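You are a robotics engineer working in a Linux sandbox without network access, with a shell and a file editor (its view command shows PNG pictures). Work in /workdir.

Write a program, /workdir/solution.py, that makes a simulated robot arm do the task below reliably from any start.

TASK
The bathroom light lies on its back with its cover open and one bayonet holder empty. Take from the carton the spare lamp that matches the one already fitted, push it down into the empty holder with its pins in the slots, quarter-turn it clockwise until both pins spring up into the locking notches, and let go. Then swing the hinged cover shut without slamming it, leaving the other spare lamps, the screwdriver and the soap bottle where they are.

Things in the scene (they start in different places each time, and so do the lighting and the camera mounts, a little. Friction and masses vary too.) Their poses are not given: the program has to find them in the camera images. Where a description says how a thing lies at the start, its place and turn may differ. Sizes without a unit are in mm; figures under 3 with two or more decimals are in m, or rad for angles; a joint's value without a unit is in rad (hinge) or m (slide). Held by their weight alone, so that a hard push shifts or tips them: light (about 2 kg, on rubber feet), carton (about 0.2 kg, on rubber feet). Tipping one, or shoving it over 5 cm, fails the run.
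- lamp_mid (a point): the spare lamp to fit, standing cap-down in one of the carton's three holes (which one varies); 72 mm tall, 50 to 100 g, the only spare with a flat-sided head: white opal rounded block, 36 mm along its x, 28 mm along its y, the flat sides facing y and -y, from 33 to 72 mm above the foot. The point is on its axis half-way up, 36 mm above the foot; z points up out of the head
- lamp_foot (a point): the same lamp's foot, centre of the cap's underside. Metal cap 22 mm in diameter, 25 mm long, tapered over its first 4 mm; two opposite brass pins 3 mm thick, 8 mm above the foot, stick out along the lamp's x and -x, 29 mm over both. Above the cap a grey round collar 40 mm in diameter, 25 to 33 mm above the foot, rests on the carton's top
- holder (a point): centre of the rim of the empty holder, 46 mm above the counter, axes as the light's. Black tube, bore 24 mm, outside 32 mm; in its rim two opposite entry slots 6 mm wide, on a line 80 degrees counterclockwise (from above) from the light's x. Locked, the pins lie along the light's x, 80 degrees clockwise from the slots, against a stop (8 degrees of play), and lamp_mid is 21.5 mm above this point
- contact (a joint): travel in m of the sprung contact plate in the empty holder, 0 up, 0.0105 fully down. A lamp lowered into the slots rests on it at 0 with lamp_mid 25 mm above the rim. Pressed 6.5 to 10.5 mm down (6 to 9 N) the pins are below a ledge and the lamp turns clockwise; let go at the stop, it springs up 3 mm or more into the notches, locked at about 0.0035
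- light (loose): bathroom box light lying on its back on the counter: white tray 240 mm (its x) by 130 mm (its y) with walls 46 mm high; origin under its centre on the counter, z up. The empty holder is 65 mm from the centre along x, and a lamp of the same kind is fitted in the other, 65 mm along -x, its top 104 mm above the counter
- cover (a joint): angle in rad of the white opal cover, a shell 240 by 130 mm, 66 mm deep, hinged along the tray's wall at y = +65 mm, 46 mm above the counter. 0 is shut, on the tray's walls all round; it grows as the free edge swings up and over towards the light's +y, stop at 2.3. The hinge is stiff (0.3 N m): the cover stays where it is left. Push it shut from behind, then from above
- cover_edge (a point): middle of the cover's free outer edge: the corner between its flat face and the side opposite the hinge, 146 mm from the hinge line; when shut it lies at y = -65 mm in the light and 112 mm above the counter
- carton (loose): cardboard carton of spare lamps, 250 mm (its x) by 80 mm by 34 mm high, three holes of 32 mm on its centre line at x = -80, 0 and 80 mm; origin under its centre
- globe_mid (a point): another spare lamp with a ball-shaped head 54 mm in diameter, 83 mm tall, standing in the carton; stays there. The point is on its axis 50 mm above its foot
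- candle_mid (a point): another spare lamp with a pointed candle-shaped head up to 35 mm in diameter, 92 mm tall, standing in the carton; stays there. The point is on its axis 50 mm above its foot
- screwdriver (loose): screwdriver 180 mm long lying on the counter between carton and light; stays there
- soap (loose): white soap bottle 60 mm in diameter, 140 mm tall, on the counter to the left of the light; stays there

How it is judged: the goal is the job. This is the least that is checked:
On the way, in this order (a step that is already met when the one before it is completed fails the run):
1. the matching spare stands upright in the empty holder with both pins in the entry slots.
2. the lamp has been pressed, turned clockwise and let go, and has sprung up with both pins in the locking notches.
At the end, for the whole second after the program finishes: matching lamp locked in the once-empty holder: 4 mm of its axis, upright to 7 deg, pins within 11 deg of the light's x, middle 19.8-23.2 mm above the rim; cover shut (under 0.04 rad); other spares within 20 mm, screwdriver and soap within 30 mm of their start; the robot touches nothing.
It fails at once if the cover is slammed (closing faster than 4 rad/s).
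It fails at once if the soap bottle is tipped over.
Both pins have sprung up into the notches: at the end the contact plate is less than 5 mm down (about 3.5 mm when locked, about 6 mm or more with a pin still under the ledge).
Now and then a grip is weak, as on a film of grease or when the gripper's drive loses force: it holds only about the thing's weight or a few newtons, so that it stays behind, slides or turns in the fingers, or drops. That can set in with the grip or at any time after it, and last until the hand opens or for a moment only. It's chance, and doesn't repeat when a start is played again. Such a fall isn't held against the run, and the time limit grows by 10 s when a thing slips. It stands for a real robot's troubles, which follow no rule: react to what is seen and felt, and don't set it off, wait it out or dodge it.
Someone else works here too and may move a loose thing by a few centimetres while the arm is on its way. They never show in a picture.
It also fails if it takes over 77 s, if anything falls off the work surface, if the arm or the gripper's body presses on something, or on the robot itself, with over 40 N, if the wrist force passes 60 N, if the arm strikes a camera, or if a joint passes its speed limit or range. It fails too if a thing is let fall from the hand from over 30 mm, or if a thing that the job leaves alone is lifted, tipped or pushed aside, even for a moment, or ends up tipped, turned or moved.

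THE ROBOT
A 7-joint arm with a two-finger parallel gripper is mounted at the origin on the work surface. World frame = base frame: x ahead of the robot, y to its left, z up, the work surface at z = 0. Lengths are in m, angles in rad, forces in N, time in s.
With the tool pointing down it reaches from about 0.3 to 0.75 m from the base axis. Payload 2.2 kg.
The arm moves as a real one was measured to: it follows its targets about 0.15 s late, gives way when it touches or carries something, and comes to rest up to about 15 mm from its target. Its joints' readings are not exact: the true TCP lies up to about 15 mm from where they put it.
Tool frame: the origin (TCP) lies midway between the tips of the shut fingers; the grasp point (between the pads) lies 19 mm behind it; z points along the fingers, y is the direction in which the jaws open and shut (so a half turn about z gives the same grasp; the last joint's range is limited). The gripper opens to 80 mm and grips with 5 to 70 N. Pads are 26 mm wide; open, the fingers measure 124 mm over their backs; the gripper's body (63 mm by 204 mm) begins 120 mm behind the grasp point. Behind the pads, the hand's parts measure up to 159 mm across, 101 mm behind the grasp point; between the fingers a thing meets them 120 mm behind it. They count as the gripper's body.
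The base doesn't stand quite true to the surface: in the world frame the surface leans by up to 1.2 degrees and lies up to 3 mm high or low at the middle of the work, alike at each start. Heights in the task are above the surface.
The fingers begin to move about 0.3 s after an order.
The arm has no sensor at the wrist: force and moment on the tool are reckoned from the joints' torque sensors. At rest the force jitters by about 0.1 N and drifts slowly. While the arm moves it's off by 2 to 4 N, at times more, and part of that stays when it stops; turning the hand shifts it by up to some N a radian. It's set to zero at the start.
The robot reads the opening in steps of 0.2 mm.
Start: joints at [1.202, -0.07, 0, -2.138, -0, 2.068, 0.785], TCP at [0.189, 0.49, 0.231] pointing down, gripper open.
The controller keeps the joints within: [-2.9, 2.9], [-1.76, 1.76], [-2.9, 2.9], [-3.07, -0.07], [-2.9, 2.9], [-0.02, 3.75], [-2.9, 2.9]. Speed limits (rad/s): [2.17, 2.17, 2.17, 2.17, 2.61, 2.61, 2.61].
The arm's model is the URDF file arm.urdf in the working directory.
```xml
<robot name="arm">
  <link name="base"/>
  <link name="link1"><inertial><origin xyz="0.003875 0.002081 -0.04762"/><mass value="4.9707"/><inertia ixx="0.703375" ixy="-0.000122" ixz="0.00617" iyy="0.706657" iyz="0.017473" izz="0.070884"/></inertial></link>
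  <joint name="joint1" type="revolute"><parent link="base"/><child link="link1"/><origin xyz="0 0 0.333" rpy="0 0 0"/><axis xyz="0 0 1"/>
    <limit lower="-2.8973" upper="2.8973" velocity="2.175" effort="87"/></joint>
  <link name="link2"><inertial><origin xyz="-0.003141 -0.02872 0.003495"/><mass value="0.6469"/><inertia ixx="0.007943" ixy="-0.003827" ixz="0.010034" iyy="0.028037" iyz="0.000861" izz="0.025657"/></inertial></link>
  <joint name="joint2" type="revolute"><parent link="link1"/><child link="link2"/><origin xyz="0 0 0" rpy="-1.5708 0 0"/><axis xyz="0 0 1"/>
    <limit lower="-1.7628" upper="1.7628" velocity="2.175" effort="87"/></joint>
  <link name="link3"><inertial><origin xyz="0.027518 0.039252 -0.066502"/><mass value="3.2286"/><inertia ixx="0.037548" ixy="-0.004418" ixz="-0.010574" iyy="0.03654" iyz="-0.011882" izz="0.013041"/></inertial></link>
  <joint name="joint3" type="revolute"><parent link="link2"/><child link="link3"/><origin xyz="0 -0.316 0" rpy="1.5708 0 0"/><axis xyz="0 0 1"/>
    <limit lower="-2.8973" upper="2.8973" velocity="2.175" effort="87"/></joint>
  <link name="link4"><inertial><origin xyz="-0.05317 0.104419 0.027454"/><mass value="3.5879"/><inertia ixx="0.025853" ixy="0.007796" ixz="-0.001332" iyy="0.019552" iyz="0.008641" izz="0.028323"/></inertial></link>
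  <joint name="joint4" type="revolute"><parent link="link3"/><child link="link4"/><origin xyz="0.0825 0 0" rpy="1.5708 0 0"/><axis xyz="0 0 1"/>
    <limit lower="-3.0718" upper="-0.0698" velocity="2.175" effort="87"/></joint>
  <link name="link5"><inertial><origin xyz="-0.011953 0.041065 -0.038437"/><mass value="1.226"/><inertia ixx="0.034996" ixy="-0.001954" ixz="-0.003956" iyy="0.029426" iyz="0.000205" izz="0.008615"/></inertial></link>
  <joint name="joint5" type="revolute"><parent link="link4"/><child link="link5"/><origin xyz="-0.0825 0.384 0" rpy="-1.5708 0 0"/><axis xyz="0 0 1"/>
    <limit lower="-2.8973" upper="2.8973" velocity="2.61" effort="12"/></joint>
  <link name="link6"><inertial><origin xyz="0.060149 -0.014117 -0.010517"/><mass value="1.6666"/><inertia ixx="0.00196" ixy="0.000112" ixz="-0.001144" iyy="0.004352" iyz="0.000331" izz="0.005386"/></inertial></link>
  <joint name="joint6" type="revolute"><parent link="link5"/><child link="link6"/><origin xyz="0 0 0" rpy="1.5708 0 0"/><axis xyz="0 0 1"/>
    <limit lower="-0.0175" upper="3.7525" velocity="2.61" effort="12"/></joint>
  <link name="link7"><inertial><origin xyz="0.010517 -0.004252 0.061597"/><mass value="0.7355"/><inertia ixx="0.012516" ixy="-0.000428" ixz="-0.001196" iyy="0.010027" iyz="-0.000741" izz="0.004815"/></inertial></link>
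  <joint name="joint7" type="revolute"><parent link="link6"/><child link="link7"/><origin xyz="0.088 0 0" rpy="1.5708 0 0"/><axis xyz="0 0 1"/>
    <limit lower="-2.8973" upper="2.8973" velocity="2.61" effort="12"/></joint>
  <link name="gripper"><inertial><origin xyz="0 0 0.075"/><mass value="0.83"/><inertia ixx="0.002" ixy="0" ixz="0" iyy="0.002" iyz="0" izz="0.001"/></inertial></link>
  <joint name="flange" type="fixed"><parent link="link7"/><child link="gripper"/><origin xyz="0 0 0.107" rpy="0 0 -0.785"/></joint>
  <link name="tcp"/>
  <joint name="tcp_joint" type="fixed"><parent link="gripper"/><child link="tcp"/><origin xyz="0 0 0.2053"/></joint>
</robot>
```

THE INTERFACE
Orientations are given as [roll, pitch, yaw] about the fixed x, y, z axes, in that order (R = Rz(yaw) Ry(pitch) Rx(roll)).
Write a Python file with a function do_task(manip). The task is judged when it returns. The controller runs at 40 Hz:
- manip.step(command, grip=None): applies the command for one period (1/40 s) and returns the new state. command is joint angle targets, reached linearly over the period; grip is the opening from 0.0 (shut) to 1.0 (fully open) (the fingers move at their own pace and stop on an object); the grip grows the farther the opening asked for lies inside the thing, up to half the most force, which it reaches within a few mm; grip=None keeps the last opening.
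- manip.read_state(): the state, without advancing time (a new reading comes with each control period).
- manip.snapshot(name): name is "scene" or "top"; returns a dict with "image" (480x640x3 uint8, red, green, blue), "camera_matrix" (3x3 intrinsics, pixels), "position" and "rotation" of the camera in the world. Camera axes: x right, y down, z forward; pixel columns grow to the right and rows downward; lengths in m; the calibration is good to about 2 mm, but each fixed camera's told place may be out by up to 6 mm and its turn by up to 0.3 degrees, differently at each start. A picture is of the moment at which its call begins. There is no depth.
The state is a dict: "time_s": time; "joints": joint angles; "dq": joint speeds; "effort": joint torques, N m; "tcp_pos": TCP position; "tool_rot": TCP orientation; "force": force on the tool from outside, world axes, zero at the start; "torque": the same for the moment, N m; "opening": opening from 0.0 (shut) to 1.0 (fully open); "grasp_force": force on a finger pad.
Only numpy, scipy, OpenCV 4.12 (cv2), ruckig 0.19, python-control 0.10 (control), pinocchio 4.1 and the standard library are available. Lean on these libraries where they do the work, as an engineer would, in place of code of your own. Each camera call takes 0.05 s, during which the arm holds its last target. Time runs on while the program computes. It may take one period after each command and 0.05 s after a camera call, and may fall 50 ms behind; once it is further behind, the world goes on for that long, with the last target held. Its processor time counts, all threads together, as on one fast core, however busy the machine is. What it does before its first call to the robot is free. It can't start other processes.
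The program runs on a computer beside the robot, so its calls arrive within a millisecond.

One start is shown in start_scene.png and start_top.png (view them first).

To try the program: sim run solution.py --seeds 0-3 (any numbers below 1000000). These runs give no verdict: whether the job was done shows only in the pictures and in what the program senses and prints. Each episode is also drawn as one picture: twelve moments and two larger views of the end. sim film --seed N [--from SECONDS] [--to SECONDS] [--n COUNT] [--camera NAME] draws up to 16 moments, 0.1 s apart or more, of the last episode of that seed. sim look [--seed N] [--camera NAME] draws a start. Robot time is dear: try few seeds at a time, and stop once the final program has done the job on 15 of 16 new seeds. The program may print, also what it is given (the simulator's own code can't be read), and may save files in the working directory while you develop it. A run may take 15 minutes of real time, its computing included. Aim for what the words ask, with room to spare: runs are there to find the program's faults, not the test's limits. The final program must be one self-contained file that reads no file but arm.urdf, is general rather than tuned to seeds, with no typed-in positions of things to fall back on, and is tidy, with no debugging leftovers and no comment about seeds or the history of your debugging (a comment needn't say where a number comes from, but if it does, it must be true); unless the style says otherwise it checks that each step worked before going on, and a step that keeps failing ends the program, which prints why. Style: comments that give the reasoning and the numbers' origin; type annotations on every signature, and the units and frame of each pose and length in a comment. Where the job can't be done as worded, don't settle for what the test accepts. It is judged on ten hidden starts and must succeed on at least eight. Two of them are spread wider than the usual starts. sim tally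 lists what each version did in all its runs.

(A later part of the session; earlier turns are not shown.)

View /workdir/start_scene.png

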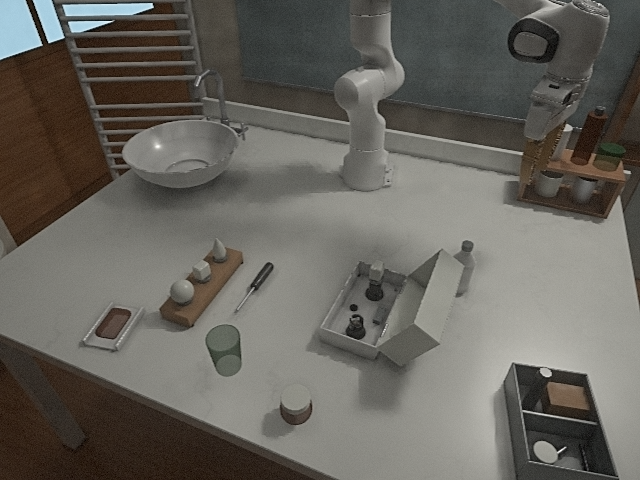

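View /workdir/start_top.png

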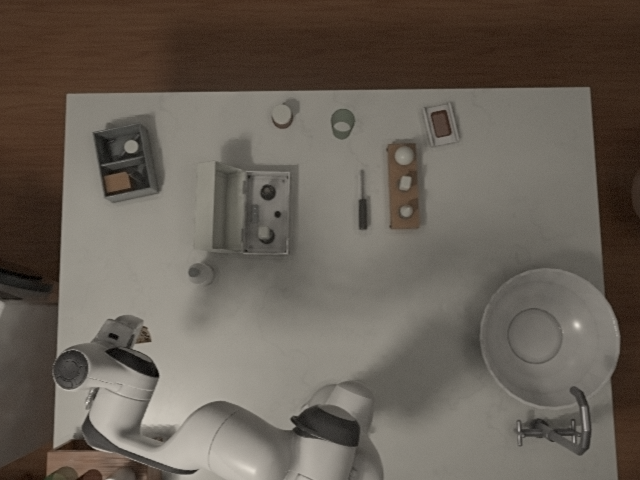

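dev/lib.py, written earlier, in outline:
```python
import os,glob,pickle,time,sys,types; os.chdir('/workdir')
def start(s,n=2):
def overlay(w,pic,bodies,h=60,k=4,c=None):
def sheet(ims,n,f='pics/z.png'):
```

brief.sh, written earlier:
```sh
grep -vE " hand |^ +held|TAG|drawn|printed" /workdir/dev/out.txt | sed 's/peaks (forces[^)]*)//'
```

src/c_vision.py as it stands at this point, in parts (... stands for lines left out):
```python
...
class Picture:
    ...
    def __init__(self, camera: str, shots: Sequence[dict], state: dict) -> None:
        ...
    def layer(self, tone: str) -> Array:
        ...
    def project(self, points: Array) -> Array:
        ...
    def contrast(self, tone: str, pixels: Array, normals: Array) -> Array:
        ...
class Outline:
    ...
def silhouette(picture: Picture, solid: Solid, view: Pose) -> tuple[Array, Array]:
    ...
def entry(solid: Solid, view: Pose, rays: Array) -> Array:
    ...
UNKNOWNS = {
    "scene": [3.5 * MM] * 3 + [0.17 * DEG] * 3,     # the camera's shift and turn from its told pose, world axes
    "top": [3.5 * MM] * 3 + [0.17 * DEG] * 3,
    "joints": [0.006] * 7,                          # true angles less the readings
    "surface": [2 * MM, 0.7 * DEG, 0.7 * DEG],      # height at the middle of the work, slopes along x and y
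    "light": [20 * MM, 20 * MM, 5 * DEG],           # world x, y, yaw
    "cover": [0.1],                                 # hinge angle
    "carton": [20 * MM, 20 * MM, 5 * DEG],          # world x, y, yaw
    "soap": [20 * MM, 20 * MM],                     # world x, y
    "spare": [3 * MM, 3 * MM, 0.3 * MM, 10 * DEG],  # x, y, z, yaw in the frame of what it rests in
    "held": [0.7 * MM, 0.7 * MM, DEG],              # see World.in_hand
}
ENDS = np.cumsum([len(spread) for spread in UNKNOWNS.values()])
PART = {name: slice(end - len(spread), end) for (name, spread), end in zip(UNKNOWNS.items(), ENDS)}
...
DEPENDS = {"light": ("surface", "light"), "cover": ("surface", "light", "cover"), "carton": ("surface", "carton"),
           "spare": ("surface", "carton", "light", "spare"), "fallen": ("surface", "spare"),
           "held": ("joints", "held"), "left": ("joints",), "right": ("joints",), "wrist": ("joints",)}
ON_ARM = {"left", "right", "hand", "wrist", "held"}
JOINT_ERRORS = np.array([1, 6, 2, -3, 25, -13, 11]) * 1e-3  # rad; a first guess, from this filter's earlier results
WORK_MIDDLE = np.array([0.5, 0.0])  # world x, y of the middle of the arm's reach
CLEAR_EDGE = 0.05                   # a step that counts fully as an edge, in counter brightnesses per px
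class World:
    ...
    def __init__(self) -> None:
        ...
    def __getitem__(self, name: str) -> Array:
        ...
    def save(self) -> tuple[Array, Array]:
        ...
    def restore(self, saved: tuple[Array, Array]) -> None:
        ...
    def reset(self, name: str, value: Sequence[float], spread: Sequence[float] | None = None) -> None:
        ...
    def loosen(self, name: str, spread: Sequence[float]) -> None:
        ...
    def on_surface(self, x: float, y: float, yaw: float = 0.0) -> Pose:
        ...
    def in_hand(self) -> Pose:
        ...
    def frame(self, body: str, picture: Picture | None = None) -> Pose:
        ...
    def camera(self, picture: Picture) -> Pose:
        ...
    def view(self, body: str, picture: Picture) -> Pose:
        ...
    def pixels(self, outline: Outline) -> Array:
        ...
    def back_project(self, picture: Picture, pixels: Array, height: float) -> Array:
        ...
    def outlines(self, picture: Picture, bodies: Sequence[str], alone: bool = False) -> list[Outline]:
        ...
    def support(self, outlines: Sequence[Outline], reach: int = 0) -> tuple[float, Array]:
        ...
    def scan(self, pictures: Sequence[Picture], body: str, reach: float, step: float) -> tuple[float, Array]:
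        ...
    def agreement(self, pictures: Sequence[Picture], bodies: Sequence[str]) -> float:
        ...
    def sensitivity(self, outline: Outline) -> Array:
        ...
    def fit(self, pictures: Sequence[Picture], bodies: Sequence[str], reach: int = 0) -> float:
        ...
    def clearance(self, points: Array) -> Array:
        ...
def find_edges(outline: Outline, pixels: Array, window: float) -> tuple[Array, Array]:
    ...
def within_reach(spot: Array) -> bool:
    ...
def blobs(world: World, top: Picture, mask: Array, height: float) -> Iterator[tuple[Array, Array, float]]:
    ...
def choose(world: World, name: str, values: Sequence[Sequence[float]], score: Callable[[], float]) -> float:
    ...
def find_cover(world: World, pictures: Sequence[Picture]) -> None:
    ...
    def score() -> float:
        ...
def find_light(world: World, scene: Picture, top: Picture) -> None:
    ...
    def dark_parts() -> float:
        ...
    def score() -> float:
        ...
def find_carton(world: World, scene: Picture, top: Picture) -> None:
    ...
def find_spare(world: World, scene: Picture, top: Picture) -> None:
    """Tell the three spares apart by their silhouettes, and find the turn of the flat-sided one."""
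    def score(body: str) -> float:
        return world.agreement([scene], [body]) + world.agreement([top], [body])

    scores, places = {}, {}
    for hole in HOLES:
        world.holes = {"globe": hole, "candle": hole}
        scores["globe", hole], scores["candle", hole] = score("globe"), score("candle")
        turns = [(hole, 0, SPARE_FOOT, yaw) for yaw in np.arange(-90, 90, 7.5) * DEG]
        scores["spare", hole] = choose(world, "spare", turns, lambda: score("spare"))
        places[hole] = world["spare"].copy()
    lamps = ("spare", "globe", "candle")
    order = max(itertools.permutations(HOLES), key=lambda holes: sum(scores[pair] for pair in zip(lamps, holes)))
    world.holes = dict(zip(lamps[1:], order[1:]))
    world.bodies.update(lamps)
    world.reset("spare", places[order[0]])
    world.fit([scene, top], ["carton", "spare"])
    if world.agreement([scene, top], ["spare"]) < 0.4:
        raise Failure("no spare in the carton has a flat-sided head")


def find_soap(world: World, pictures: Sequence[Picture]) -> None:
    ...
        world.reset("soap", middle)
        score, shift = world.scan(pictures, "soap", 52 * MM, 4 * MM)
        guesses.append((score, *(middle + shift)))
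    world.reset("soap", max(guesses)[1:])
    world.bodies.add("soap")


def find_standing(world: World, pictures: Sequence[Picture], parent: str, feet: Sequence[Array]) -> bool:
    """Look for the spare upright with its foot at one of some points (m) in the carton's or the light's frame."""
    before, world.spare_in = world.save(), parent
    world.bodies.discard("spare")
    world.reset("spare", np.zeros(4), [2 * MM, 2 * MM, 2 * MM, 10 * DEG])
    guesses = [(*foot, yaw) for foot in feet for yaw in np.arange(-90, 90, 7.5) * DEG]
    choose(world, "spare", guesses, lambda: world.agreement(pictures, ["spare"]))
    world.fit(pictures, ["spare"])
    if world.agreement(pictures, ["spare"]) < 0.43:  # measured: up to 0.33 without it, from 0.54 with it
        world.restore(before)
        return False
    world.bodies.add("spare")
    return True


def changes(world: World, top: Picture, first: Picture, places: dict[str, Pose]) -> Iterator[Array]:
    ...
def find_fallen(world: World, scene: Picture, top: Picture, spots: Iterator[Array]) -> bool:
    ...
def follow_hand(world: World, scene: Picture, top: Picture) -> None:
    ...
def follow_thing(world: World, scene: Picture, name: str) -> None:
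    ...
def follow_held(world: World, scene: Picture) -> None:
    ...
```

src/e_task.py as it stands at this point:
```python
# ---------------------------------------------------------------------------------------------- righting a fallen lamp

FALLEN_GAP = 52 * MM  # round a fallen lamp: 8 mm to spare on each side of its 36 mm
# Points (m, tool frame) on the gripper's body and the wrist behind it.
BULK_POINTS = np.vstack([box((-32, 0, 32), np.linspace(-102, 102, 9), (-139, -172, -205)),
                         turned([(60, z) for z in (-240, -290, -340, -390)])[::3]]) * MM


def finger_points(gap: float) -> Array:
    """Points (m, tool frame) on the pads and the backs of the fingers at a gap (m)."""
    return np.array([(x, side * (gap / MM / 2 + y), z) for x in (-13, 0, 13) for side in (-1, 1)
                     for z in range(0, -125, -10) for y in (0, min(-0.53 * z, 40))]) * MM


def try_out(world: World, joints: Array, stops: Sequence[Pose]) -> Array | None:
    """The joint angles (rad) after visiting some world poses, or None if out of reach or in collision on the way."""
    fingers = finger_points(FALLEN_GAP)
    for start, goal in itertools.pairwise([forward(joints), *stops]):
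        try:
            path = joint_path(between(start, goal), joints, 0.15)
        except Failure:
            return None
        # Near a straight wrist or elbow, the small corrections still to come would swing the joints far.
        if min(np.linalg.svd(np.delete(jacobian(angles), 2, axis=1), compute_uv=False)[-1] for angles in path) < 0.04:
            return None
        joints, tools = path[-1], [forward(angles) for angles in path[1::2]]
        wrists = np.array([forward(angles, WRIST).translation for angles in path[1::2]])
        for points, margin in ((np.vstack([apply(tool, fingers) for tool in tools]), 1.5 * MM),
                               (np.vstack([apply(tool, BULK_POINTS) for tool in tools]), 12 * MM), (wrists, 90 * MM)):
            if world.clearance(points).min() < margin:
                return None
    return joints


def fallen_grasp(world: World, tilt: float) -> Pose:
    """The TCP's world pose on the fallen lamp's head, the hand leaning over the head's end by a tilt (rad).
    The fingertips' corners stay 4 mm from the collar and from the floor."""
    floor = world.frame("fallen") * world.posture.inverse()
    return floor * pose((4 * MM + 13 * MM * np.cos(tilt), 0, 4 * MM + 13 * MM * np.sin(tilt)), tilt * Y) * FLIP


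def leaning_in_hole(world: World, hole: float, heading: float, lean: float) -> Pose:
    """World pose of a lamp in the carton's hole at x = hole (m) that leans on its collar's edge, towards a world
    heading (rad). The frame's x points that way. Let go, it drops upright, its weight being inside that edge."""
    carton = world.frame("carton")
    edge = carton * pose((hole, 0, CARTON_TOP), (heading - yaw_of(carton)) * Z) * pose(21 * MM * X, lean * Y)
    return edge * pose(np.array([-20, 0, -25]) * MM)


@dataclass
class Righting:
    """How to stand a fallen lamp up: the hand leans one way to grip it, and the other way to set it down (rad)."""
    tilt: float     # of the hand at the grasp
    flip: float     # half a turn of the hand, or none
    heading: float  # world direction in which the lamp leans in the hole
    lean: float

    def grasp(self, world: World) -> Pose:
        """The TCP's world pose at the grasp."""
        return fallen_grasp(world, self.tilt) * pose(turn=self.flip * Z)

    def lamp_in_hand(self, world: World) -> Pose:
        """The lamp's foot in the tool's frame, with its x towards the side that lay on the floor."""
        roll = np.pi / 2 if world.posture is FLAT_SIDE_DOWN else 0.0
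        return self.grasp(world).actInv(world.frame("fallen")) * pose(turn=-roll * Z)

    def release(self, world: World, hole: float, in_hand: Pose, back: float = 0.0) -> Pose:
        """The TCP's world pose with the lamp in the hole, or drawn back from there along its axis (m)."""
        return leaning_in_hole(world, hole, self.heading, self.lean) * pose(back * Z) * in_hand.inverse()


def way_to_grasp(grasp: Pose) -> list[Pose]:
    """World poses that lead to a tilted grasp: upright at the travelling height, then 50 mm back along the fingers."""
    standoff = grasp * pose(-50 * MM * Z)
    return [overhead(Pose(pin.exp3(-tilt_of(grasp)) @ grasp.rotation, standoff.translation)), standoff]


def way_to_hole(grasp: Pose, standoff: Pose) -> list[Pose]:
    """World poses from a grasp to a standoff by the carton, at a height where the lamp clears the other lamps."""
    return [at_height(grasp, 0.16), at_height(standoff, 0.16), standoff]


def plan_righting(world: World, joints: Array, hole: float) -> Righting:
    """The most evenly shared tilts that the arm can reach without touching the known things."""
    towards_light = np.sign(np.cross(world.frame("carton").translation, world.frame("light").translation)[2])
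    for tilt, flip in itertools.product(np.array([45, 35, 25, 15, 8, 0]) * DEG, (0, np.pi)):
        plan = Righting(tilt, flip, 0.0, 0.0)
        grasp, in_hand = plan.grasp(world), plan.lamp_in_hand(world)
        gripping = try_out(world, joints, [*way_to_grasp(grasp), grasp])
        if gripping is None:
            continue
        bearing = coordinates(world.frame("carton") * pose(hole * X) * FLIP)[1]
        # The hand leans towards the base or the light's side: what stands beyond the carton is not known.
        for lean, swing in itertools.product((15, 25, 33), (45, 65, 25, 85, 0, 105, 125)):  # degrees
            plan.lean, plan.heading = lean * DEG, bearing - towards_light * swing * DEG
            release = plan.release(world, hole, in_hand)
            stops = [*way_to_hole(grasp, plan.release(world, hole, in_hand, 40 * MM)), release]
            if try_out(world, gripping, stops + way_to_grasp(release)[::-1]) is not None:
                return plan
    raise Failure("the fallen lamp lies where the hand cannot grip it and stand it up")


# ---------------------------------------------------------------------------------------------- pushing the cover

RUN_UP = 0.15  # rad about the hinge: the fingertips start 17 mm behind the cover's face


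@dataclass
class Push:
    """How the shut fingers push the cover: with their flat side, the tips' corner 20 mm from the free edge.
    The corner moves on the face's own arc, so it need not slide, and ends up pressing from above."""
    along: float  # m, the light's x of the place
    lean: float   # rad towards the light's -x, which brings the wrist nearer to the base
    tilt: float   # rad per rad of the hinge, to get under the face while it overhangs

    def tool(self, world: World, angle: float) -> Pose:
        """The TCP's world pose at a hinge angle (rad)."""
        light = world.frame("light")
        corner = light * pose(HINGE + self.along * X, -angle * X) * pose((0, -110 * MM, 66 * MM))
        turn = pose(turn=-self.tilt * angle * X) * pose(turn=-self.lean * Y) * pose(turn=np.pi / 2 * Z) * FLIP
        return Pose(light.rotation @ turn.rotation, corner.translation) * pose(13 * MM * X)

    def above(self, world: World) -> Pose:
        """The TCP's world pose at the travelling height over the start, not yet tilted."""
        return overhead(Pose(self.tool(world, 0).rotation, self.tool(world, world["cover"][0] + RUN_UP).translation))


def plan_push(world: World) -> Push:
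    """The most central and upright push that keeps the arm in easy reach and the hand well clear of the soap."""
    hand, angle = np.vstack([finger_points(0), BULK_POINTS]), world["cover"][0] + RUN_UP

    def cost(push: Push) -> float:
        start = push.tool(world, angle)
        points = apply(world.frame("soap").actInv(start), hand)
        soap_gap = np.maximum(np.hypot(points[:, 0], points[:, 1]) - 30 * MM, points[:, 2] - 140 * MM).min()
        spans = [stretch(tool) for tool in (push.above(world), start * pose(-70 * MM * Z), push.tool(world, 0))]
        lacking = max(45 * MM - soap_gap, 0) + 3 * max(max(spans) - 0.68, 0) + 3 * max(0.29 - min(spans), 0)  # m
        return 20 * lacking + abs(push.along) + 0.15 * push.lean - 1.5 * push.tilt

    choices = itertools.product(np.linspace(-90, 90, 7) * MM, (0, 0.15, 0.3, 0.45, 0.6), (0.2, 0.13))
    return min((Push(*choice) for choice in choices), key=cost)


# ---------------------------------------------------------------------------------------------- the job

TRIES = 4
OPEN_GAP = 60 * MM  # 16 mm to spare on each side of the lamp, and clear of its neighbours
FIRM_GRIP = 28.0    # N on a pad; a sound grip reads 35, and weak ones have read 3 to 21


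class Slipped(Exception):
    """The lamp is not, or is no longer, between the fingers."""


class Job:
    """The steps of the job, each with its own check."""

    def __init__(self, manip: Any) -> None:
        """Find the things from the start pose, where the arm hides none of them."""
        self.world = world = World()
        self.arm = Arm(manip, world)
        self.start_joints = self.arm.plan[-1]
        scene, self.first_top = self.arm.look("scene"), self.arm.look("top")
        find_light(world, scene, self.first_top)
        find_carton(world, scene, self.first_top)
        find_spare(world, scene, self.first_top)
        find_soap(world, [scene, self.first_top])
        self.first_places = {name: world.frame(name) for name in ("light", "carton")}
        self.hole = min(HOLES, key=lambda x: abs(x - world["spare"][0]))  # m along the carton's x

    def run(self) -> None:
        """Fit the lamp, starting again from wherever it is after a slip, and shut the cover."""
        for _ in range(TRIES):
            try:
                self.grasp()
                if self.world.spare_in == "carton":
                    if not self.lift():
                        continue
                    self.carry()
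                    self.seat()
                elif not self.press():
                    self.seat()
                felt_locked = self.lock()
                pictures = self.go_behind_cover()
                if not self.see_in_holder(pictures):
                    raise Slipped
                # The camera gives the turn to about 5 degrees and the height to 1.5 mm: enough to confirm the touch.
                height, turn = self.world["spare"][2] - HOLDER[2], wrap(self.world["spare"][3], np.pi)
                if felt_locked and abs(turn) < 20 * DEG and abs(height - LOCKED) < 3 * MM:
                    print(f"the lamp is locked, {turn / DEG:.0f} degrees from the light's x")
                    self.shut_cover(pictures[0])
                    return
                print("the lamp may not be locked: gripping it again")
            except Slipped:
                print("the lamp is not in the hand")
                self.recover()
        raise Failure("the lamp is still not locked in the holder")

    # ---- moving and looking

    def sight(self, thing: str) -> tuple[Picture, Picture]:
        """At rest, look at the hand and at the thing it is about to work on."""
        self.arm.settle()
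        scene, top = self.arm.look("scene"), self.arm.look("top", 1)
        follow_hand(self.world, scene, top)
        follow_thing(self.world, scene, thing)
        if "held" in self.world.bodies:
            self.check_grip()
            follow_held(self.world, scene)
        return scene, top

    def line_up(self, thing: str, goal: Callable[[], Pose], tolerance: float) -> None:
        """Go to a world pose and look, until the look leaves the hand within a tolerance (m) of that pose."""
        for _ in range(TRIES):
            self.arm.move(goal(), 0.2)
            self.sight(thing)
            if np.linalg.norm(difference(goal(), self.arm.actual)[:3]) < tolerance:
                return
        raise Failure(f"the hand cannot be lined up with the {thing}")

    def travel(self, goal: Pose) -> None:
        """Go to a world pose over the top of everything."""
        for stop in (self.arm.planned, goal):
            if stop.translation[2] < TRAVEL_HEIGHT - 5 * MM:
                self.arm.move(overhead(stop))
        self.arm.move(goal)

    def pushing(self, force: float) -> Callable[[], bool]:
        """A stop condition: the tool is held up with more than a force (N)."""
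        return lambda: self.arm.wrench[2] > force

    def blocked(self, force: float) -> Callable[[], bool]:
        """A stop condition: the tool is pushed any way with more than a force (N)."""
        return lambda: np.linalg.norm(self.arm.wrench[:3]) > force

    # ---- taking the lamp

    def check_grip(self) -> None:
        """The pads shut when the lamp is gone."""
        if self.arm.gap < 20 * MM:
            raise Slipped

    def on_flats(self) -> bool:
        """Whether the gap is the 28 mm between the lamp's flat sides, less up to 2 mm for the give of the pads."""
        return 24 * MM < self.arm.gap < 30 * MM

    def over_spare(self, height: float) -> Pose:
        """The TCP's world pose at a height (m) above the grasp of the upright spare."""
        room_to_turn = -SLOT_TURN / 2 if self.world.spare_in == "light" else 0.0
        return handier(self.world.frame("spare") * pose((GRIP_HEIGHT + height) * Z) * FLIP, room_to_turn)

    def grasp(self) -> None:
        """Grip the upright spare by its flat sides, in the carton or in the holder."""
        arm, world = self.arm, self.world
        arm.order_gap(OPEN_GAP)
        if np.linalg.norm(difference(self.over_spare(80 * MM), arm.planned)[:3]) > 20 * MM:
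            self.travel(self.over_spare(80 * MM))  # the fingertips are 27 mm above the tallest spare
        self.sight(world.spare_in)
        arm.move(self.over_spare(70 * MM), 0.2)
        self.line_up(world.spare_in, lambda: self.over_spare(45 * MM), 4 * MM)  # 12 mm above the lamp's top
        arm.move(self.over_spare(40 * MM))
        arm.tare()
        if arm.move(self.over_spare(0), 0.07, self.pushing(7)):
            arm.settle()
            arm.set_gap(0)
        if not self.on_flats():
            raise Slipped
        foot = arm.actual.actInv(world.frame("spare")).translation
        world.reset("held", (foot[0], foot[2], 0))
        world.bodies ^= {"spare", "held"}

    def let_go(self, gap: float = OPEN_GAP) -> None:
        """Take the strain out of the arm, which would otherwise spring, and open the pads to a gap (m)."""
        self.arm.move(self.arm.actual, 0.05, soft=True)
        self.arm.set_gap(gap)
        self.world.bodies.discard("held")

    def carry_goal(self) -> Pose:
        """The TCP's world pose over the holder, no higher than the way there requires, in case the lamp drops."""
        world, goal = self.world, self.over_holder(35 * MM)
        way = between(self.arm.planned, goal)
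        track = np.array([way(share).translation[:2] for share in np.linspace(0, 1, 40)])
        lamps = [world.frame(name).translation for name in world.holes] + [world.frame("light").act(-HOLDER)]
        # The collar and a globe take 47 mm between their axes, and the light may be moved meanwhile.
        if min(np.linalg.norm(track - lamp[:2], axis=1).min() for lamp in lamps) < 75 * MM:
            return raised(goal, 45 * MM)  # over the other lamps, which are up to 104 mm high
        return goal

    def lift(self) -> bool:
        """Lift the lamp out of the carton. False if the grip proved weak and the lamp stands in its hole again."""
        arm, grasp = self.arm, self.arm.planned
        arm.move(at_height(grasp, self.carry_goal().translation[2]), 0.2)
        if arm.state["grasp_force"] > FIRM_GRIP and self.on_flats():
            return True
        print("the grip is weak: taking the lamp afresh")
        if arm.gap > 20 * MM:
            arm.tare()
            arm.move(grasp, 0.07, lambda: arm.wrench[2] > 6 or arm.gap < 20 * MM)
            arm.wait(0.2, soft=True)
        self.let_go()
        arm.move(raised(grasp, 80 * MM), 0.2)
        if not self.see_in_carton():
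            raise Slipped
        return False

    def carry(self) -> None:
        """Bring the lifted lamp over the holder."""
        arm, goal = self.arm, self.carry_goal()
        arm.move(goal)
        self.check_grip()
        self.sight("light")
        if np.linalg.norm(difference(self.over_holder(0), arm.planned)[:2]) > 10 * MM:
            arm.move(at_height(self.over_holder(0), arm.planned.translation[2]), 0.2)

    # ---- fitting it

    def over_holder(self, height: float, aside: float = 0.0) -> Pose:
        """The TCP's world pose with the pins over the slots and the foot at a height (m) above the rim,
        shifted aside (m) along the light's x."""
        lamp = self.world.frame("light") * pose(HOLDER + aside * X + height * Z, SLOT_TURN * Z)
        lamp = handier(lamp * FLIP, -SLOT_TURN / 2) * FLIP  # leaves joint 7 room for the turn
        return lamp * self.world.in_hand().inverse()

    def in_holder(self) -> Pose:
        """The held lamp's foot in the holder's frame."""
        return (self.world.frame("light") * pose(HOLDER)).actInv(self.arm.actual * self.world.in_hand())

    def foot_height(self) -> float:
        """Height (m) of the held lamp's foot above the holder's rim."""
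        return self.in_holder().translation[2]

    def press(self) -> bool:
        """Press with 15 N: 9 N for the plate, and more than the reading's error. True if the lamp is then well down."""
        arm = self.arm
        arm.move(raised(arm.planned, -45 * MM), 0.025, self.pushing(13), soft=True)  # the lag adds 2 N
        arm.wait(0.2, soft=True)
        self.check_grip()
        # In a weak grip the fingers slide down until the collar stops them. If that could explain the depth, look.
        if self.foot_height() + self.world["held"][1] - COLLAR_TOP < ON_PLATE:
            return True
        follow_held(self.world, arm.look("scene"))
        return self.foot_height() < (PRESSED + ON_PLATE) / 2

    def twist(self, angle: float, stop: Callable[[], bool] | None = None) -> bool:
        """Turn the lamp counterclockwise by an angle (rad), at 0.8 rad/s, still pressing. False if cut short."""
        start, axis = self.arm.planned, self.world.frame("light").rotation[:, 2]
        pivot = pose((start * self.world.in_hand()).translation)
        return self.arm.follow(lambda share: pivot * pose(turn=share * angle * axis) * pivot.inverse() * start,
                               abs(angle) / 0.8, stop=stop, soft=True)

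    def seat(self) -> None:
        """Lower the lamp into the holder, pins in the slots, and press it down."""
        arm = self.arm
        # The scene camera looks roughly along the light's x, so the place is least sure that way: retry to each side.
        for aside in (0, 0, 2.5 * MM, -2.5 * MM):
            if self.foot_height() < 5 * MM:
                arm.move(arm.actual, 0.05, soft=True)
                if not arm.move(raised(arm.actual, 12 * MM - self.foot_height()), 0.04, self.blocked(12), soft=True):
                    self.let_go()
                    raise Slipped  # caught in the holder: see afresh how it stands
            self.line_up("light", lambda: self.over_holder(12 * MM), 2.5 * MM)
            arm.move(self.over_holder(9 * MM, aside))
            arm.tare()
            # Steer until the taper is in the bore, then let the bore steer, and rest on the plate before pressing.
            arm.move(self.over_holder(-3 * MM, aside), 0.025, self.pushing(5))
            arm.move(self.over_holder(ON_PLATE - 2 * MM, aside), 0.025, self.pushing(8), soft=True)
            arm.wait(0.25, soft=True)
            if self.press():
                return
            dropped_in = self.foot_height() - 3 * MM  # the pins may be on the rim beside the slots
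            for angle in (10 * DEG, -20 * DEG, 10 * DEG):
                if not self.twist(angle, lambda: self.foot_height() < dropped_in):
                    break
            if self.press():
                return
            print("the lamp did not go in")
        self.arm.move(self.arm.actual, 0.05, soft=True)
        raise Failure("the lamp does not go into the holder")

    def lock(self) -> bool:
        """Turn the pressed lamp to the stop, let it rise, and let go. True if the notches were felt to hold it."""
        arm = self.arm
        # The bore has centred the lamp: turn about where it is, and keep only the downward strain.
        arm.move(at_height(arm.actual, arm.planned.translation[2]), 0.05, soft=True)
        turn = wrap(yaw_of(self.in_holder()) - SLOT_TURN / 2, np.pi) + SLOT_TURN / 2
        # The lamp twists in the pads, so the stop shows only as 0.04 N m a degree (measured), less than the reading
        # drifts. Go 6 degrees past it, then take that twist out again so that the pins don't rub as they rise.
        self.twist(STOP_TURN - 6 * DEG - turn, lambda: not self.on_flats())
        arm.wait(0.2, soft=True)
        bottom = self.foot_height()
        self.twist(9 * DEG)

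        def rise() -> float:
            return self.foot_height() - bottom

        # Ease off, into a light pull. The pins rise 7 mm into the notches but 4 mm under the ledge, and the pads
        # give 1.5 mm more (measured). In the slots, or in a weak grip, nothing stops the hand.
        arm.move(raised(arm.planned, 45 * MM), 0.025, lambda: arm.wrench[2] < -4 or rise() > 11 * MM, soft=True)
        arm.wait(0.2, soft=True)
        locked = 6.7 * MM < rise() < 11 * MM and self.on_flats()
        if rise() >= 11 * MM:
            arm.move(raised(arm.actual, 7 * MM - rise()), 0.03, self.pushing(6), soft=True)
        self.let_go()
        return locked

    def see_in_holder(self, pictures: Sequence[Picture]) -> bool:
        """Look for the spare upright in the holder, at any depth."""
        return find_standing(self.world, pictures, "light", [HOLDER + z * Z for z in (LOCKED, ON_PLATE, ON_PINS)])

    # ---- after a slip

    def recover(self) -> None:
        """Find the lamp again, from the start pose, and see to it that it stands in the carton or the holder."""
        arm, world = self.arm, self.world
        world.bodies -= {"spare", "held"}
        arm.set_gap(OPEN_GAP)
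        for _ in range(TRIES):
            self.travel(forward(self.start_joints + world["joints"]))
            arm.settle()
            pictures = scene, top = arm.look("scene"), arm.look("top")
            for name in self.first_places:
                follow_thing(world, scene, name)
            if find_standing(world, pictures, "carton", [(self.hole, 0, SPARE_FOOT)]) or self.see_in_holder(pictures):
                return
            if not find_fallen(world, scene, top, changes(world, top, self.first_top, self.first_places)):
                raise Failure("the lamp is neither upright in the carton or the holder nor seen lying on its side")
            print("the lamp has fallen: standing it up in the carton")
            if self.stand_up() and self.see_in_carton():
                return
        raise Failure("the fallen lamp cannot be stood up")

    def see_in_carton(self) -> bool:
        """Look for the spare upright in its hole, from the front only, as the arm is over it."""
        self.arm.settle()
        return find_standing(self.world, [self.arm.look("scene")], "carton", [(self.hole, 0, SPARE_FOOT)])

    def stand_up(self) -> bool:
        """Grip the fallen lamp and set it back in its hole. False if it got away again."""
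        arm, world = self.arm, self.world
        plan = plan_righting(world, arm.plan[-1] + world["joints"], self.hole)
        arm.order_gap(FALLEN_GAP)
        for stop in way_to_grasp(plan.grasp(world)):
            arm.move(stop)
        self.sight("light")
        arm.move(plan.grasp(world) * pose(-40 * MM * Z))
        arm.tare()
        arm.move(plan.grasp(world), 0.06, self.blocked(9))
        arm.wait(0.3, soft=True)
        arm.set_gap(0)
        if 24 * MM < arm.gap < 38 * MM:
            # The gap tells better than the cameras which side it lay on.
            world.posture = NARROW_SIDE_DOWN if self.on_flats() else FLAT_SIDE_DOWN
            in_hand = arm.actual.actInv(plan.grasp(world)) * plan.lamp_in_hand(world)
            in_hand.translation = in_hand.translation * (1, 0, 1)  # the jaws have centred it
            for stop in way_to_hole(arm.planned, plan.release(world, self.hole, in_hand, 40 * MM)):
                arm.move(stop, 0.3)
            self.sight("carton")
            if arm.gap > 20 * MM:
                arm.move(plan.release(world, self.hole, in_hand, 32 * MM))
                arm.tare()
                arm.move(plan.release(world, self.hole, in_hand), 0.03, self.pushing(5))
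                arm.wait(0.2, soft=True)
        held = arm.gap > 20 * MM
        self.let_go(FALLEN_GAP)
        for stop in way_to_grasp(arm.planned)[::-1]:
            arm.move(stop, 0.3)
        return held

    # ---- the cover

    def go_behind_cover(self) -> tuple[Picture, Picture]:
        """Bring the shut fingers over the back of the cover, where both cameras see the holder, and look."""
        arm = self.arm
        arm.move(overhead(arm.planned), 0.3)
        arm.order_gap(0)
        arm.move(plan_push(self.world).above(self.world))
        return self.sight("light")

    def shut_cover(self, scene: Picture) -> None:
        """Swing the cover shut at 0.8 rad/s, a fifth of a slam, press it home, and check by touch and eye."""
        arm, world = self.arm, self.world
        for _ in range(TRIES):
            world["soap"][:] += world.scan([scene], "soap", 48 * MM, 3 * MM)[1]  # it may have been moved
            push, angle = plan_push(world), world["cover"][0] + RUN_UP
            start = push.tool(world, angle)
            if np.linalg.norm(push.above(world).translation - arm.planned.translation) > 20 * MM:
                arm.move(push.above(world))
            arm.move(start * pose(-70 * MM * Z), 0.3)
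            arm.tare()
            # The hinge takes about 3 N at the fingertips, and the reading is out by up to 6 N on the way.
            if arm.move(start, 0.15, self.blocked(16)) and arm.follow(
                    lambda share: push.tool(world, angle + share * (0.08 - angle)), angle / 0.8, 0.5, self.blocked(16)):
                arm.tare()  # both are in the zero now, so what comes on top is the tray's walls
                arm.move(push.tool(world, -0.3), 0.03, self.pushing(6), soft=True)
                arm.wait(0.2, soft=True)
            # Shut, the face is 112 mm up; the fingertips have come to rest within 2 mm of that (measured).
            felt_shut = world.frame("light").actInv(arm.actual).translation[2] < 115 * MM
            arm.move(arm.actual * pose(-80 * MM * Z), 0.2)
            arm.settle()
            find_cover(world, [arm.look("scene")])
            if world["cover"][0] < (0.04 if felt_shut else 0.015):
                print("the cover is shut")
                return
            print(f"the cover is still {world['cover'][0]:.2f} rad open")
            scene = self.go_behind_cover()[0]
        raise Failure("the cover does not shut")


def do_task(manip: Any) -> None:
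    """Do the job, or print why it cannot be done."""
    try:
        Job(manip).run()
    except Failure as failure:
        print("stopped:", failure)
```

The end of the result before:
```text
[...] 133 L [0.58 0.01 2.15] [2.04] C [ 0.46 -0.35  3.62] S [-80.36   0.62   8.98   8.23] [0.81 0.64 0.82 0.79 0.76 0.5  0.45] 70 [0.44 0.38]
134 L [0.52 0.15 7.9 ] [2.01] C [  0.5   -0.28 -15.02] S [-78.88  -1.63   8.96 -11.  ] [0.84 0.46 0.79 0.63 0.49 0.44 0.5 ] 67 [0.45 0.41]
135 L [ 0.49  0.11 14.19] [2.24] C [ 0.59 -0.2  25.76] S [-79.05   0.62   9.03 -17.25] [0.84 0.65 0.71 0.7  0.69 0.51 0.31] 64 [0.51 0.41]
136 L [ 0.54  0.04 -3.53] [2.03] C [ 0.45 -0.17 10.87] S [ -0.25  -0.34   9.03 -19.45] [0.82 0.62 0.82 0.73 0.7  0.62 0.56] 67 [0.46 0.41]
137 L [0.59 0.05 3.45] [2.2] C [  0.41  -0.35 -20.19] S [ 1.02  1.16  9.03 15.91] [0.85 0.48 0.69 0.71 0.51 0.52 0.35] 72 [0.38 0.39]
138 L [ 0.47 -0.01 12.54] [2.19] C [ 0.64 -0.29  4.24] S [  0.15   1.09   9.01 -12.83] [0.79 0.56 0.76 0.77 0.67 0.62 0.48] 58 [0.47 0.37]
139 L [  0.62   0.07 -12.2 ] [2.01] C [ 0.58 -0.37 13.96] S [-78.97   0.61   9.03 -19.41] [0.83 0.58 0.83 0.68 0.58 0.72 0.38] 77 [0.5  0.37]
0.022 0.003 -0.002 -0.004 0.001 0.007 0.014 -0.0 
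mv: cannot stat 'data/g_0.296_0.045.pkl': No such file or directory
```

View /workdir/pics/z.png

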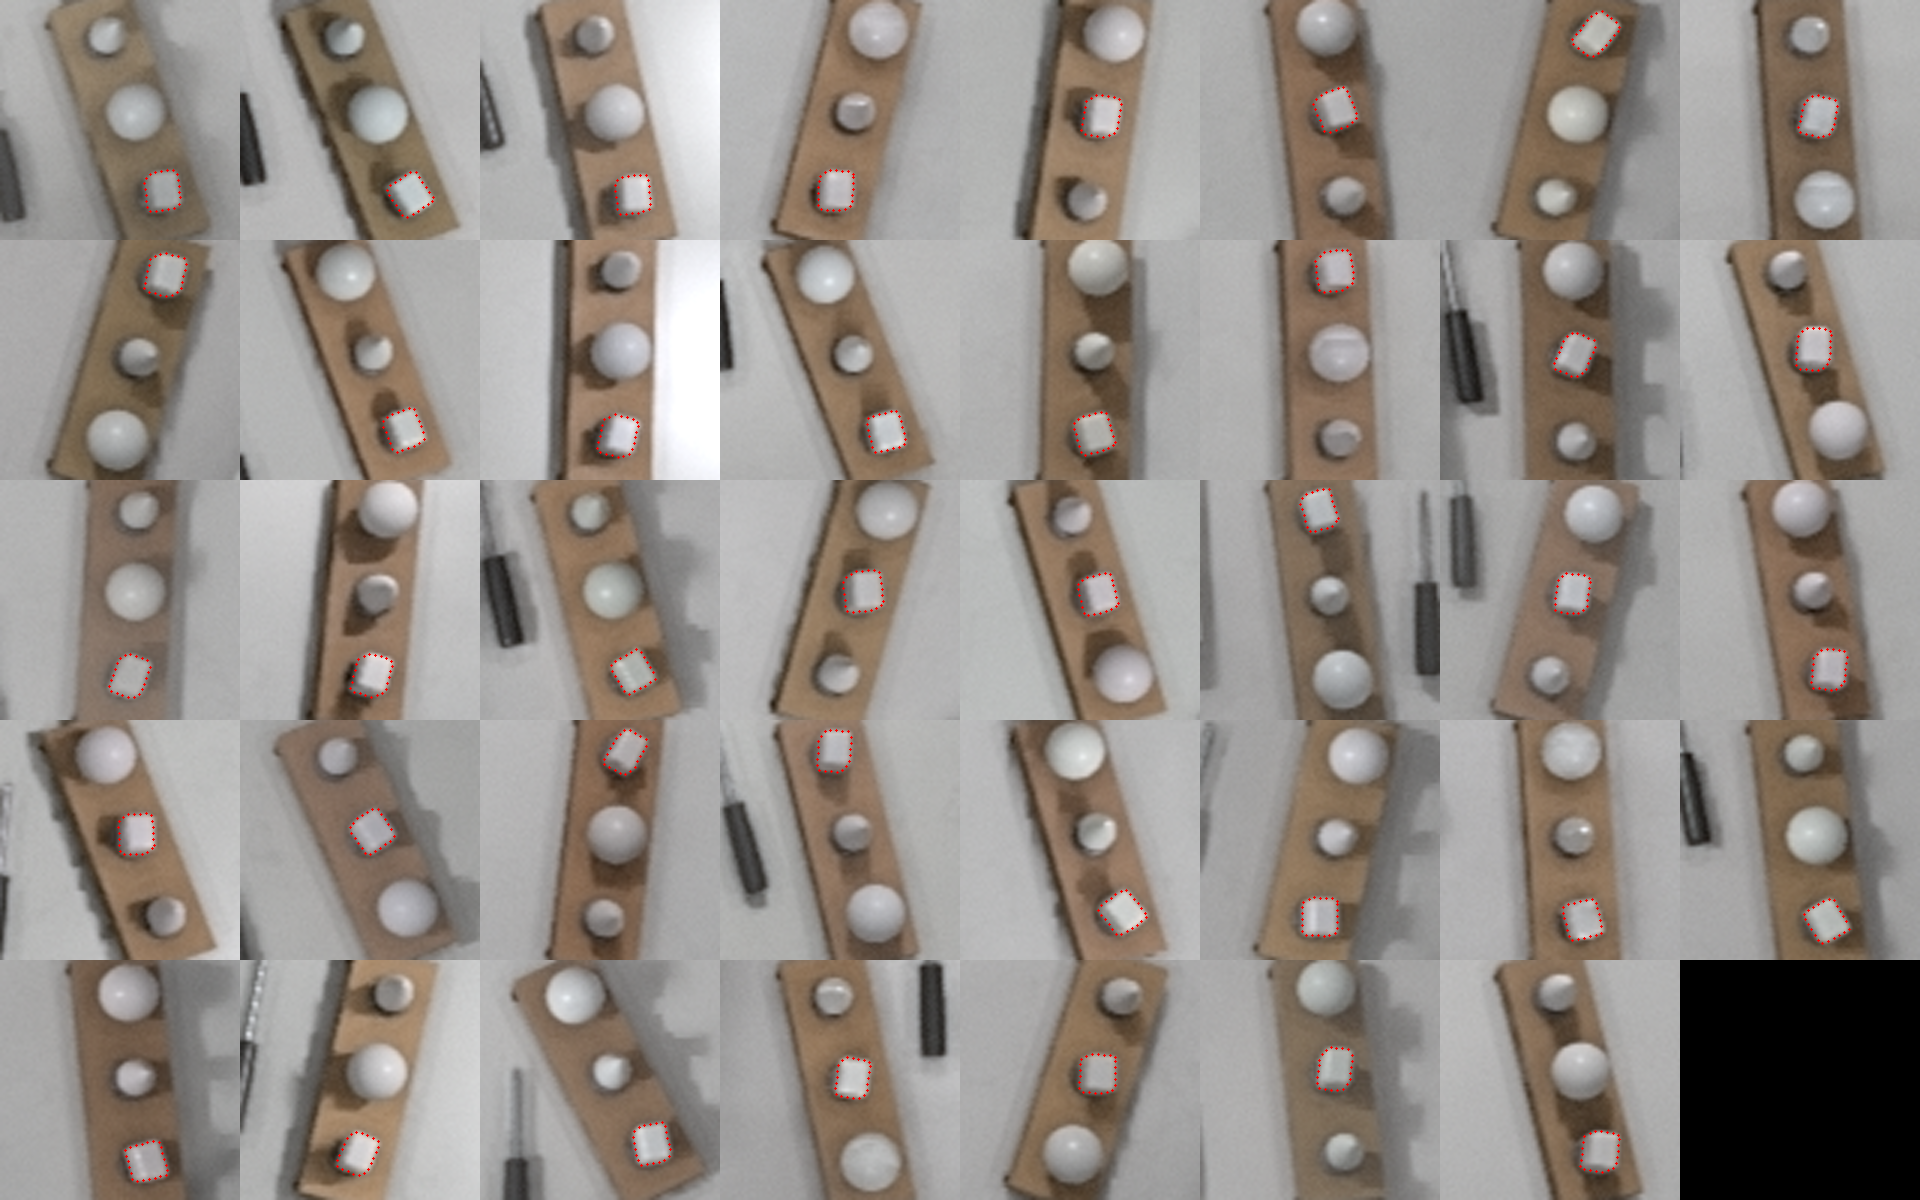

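```bash
cd /workdir; python3 - <<'E'
s=open('src/c_vision.py').read()
s=s.replace('''["spare"]) < 0.4:
        raise Failure("no spare''','''["spare"]) < 0.3:
        raise Failure("no spare''')
s=s.replace('''feet: Sequence[Array]) -> bool:
    """Look for the spare upright with its foot at one of some points (m) in the carton's or the light's frame."""''','''feet: Sequence[Array],
                  least: float = 0.42) -> bool:
    """Look for the spare upright with its foot at one of some points (m) in the carton's or the light's frame.

    Least is the agreement asked for: recorded pictures gave up to 0.33 without the lamp and from 0.47 with it.
    """''').replace("< 0.43:  # measured: up to 0.33 without it, from 0.54 with it","< least:")
open('src/c_vision.py','w').write(s)
s=open('src/e_task.py').read()
a=s.index("                if not self.see_in_holder(pictures):"); b=s.index('''                print("the lamp may not be locked''')
s=s[:a]+'''                if felt_locked and self.looks_locked(pictures):
                    self.shut_cover(pictures[0])
                    return
                if not self.see_in_holder(pictures):
                    raise Slipped
'''+s[b:]
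s=s.replace('''    def see_in_holder(''','''    def looks_locked(self, pictures: Sequence[Picture]) -> bool:
        """Confirm what was felt: the cameras give the turn to about 5 degrees and the height to 1.5 mm."""
        if not find_standing(self.world, pictures, "light", [HOLDER + LOCKED * Z], least=0.33):
            return False
        height, turn = self.world["spare"][2] - HOLDER[2], wrap(self.world["spare"][3], np.pi)
        print(f"the lamp's middle is {height / MM + 36:.1f} mm above the rim, its pins at {turn / DEG:.0f} degrees")
        return abs(turn) < 16 * DEG and abs(height - LOCKED) < 3 * MM

    def see_in_holder(''')
open('src/e_task.py','w').write(s)
E
cat > dev/t16.py <<'E'
from lib import *
import io,contextlib
r=np.random.default_rng(0); E={'carton':[],'light':[]}
for s in (5,13,14,15,16,17,18,19,6,7,8,9,10,11,12):
    _,P=run(s); idx=[i for i,(p,w) in enumerate(P) if p.camera=='scene']; held=[i for i in idx if 'held' in P[i][1].bodies]
    for name,i in (('carton',idx[1]),('carton',idx[2]),('light',held[0]),('light',held[1])):
        p=P[i][0]; w=P[i+2][1]; b=w.save(); true=w[name].copy(); pt=lambda:(w.frame('spare').translation if name=='carton' else w.frame('light').act(HOLDER)); p0=pt().copy()
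        for k in range(3):
            w.restore(b); a=r.uniform(0,6.28); w[name][:]+=(.045*np.cos(a),.045*np.sin(a),r.uniform(-15,15)*DEG)
            with contextlib.redirect_stdout(io.StringIO()):
                try: follow_thing(w,p,name)
                except Failure: pass
            E[name].append((np.linalg.norm(pt()-p0)*1e3,abs(w[name][2]-true[2])/DEG,s))
        w.restore(b)
for n,e in E.items(): e=np.array(e); print(n,np.median(e,0),e[np.argsort(-e[:,0])[:6]].tolist())
E
OMP_NUM_THREADS=1 python3 dev/t16.py | cut -c1-400
cat > dev/inject.py <<'E'

# ---- dev only: spoil the first insertion, and make the first grip read weak
_oh=Job.over_holder; _sight=Job.sight; _k={'n':0}
def _o(self,height,aside=0.):
    g=_oh(self,height,aside)
    if height<10*MM and height!=0 and _k['n']<1: return ERR(g)
    return g
Job.over_holder=_o
_p=Job.press
def _pp(self):
    r=_p(self); _k['n']+=.5; return r
Job.press=_pp
E
t(){ (cat src/*.py dev/rec.py dev/inject.py; echo "ERR=lambda g: $2") > dev/tryinj.py; sim run dev/tryinj.py --seeds $1 > dev/out.txt; sh dev/brief.sh; }
t 20 "pose((.006,0,0))*g"; t 21 "g*pose(turn=14*DEG*Z)"; rm -f data/r_*.pkl
```

```text
carton [ 0.33  0.08 12.  ] [[0.694460399410127, 0.015301559822577592, 19.0], [0.6608204737367834, 0.023214869369544446, 19.0], [0.6317551277426531, 0.07637596865873195, 16.0], [0.6294511671816904, 0.006956756745320354, 19.0], [0.6049854452525463, 0.1638905754733841, 11.0], [0.5720871626185663, 0.07571612973925486, 19.0]]
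light [ 0.22  0.07 12.  ] [[0.7300409612299692, 0.057369828485150265, 6.0], [0.6630693383546568, 0.39363877200844766, 19.0], [0.6358139931551726, 0.010782018128368044, 6.0], [0.6277934961920993, 0.3841227993535763, 19.0], [0.5390905962773112, 0.26082710971876955, 19.0], [0.5048052996076663, 0.016007554266607153, 6.0]]
seed 20: ran (42.38 s, 1.21 s of it while the program computed)
  : {'wrist_N': 15.99, 'joint_speed': 0.66}; upsets: ['light was moved 26 mm at 1.6 s']
        9.0 grasp  26.16 [ 0.21  1.59 -0.33]
    the light has moved by 26 mm
        17.1 press False [ 6.25  0.06 -2.19] [ 0.08 -0.2  15.22]
        19.1 press False [ 6.25  0.1  -2.19] [-0.47  0.94 14.02]
    the lamp did not go in
        24.4 press True [  0.46  -1.41 -23.25] [-0.32 -1.49 13.72]
        30.5 lock True [ -0.03   0.59 -15.15]
    the lamp's middle is 20.6 mm above the rim, its pins at -5 degrees
    the cover is shut
        41.0 shut_cover  [-0.17]
    GRIP 9.0:35N/26.2 30.0:0N/28.5 39.1:7N/0.4 39.5:0N/0.4
1 run
seed 21: ran (34.97 s, 1.14 s of it while the program computed)
  : {'wrist_N': 14.95, 'joint_speed': 0.58}
        8.9 grasp  26.16 [ 1.94 -0.48  1.46]
        17.1 press True [  0.68   0.64 -17.76] [-3.65  1.43 14.8 ]
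        22.9 lock True [ 1.39  0.77 -9.54]
    the lamp's middle is 21.0 mm above the rim, its pins at -2 degrees
    the cover is shut
        33.5 shut_cover  [13.74]
    GRIP 8.8:35N/26.2 22.4:0N/28.3 31.5:4N/0.4 32.1:0N/0.4
1 run
```

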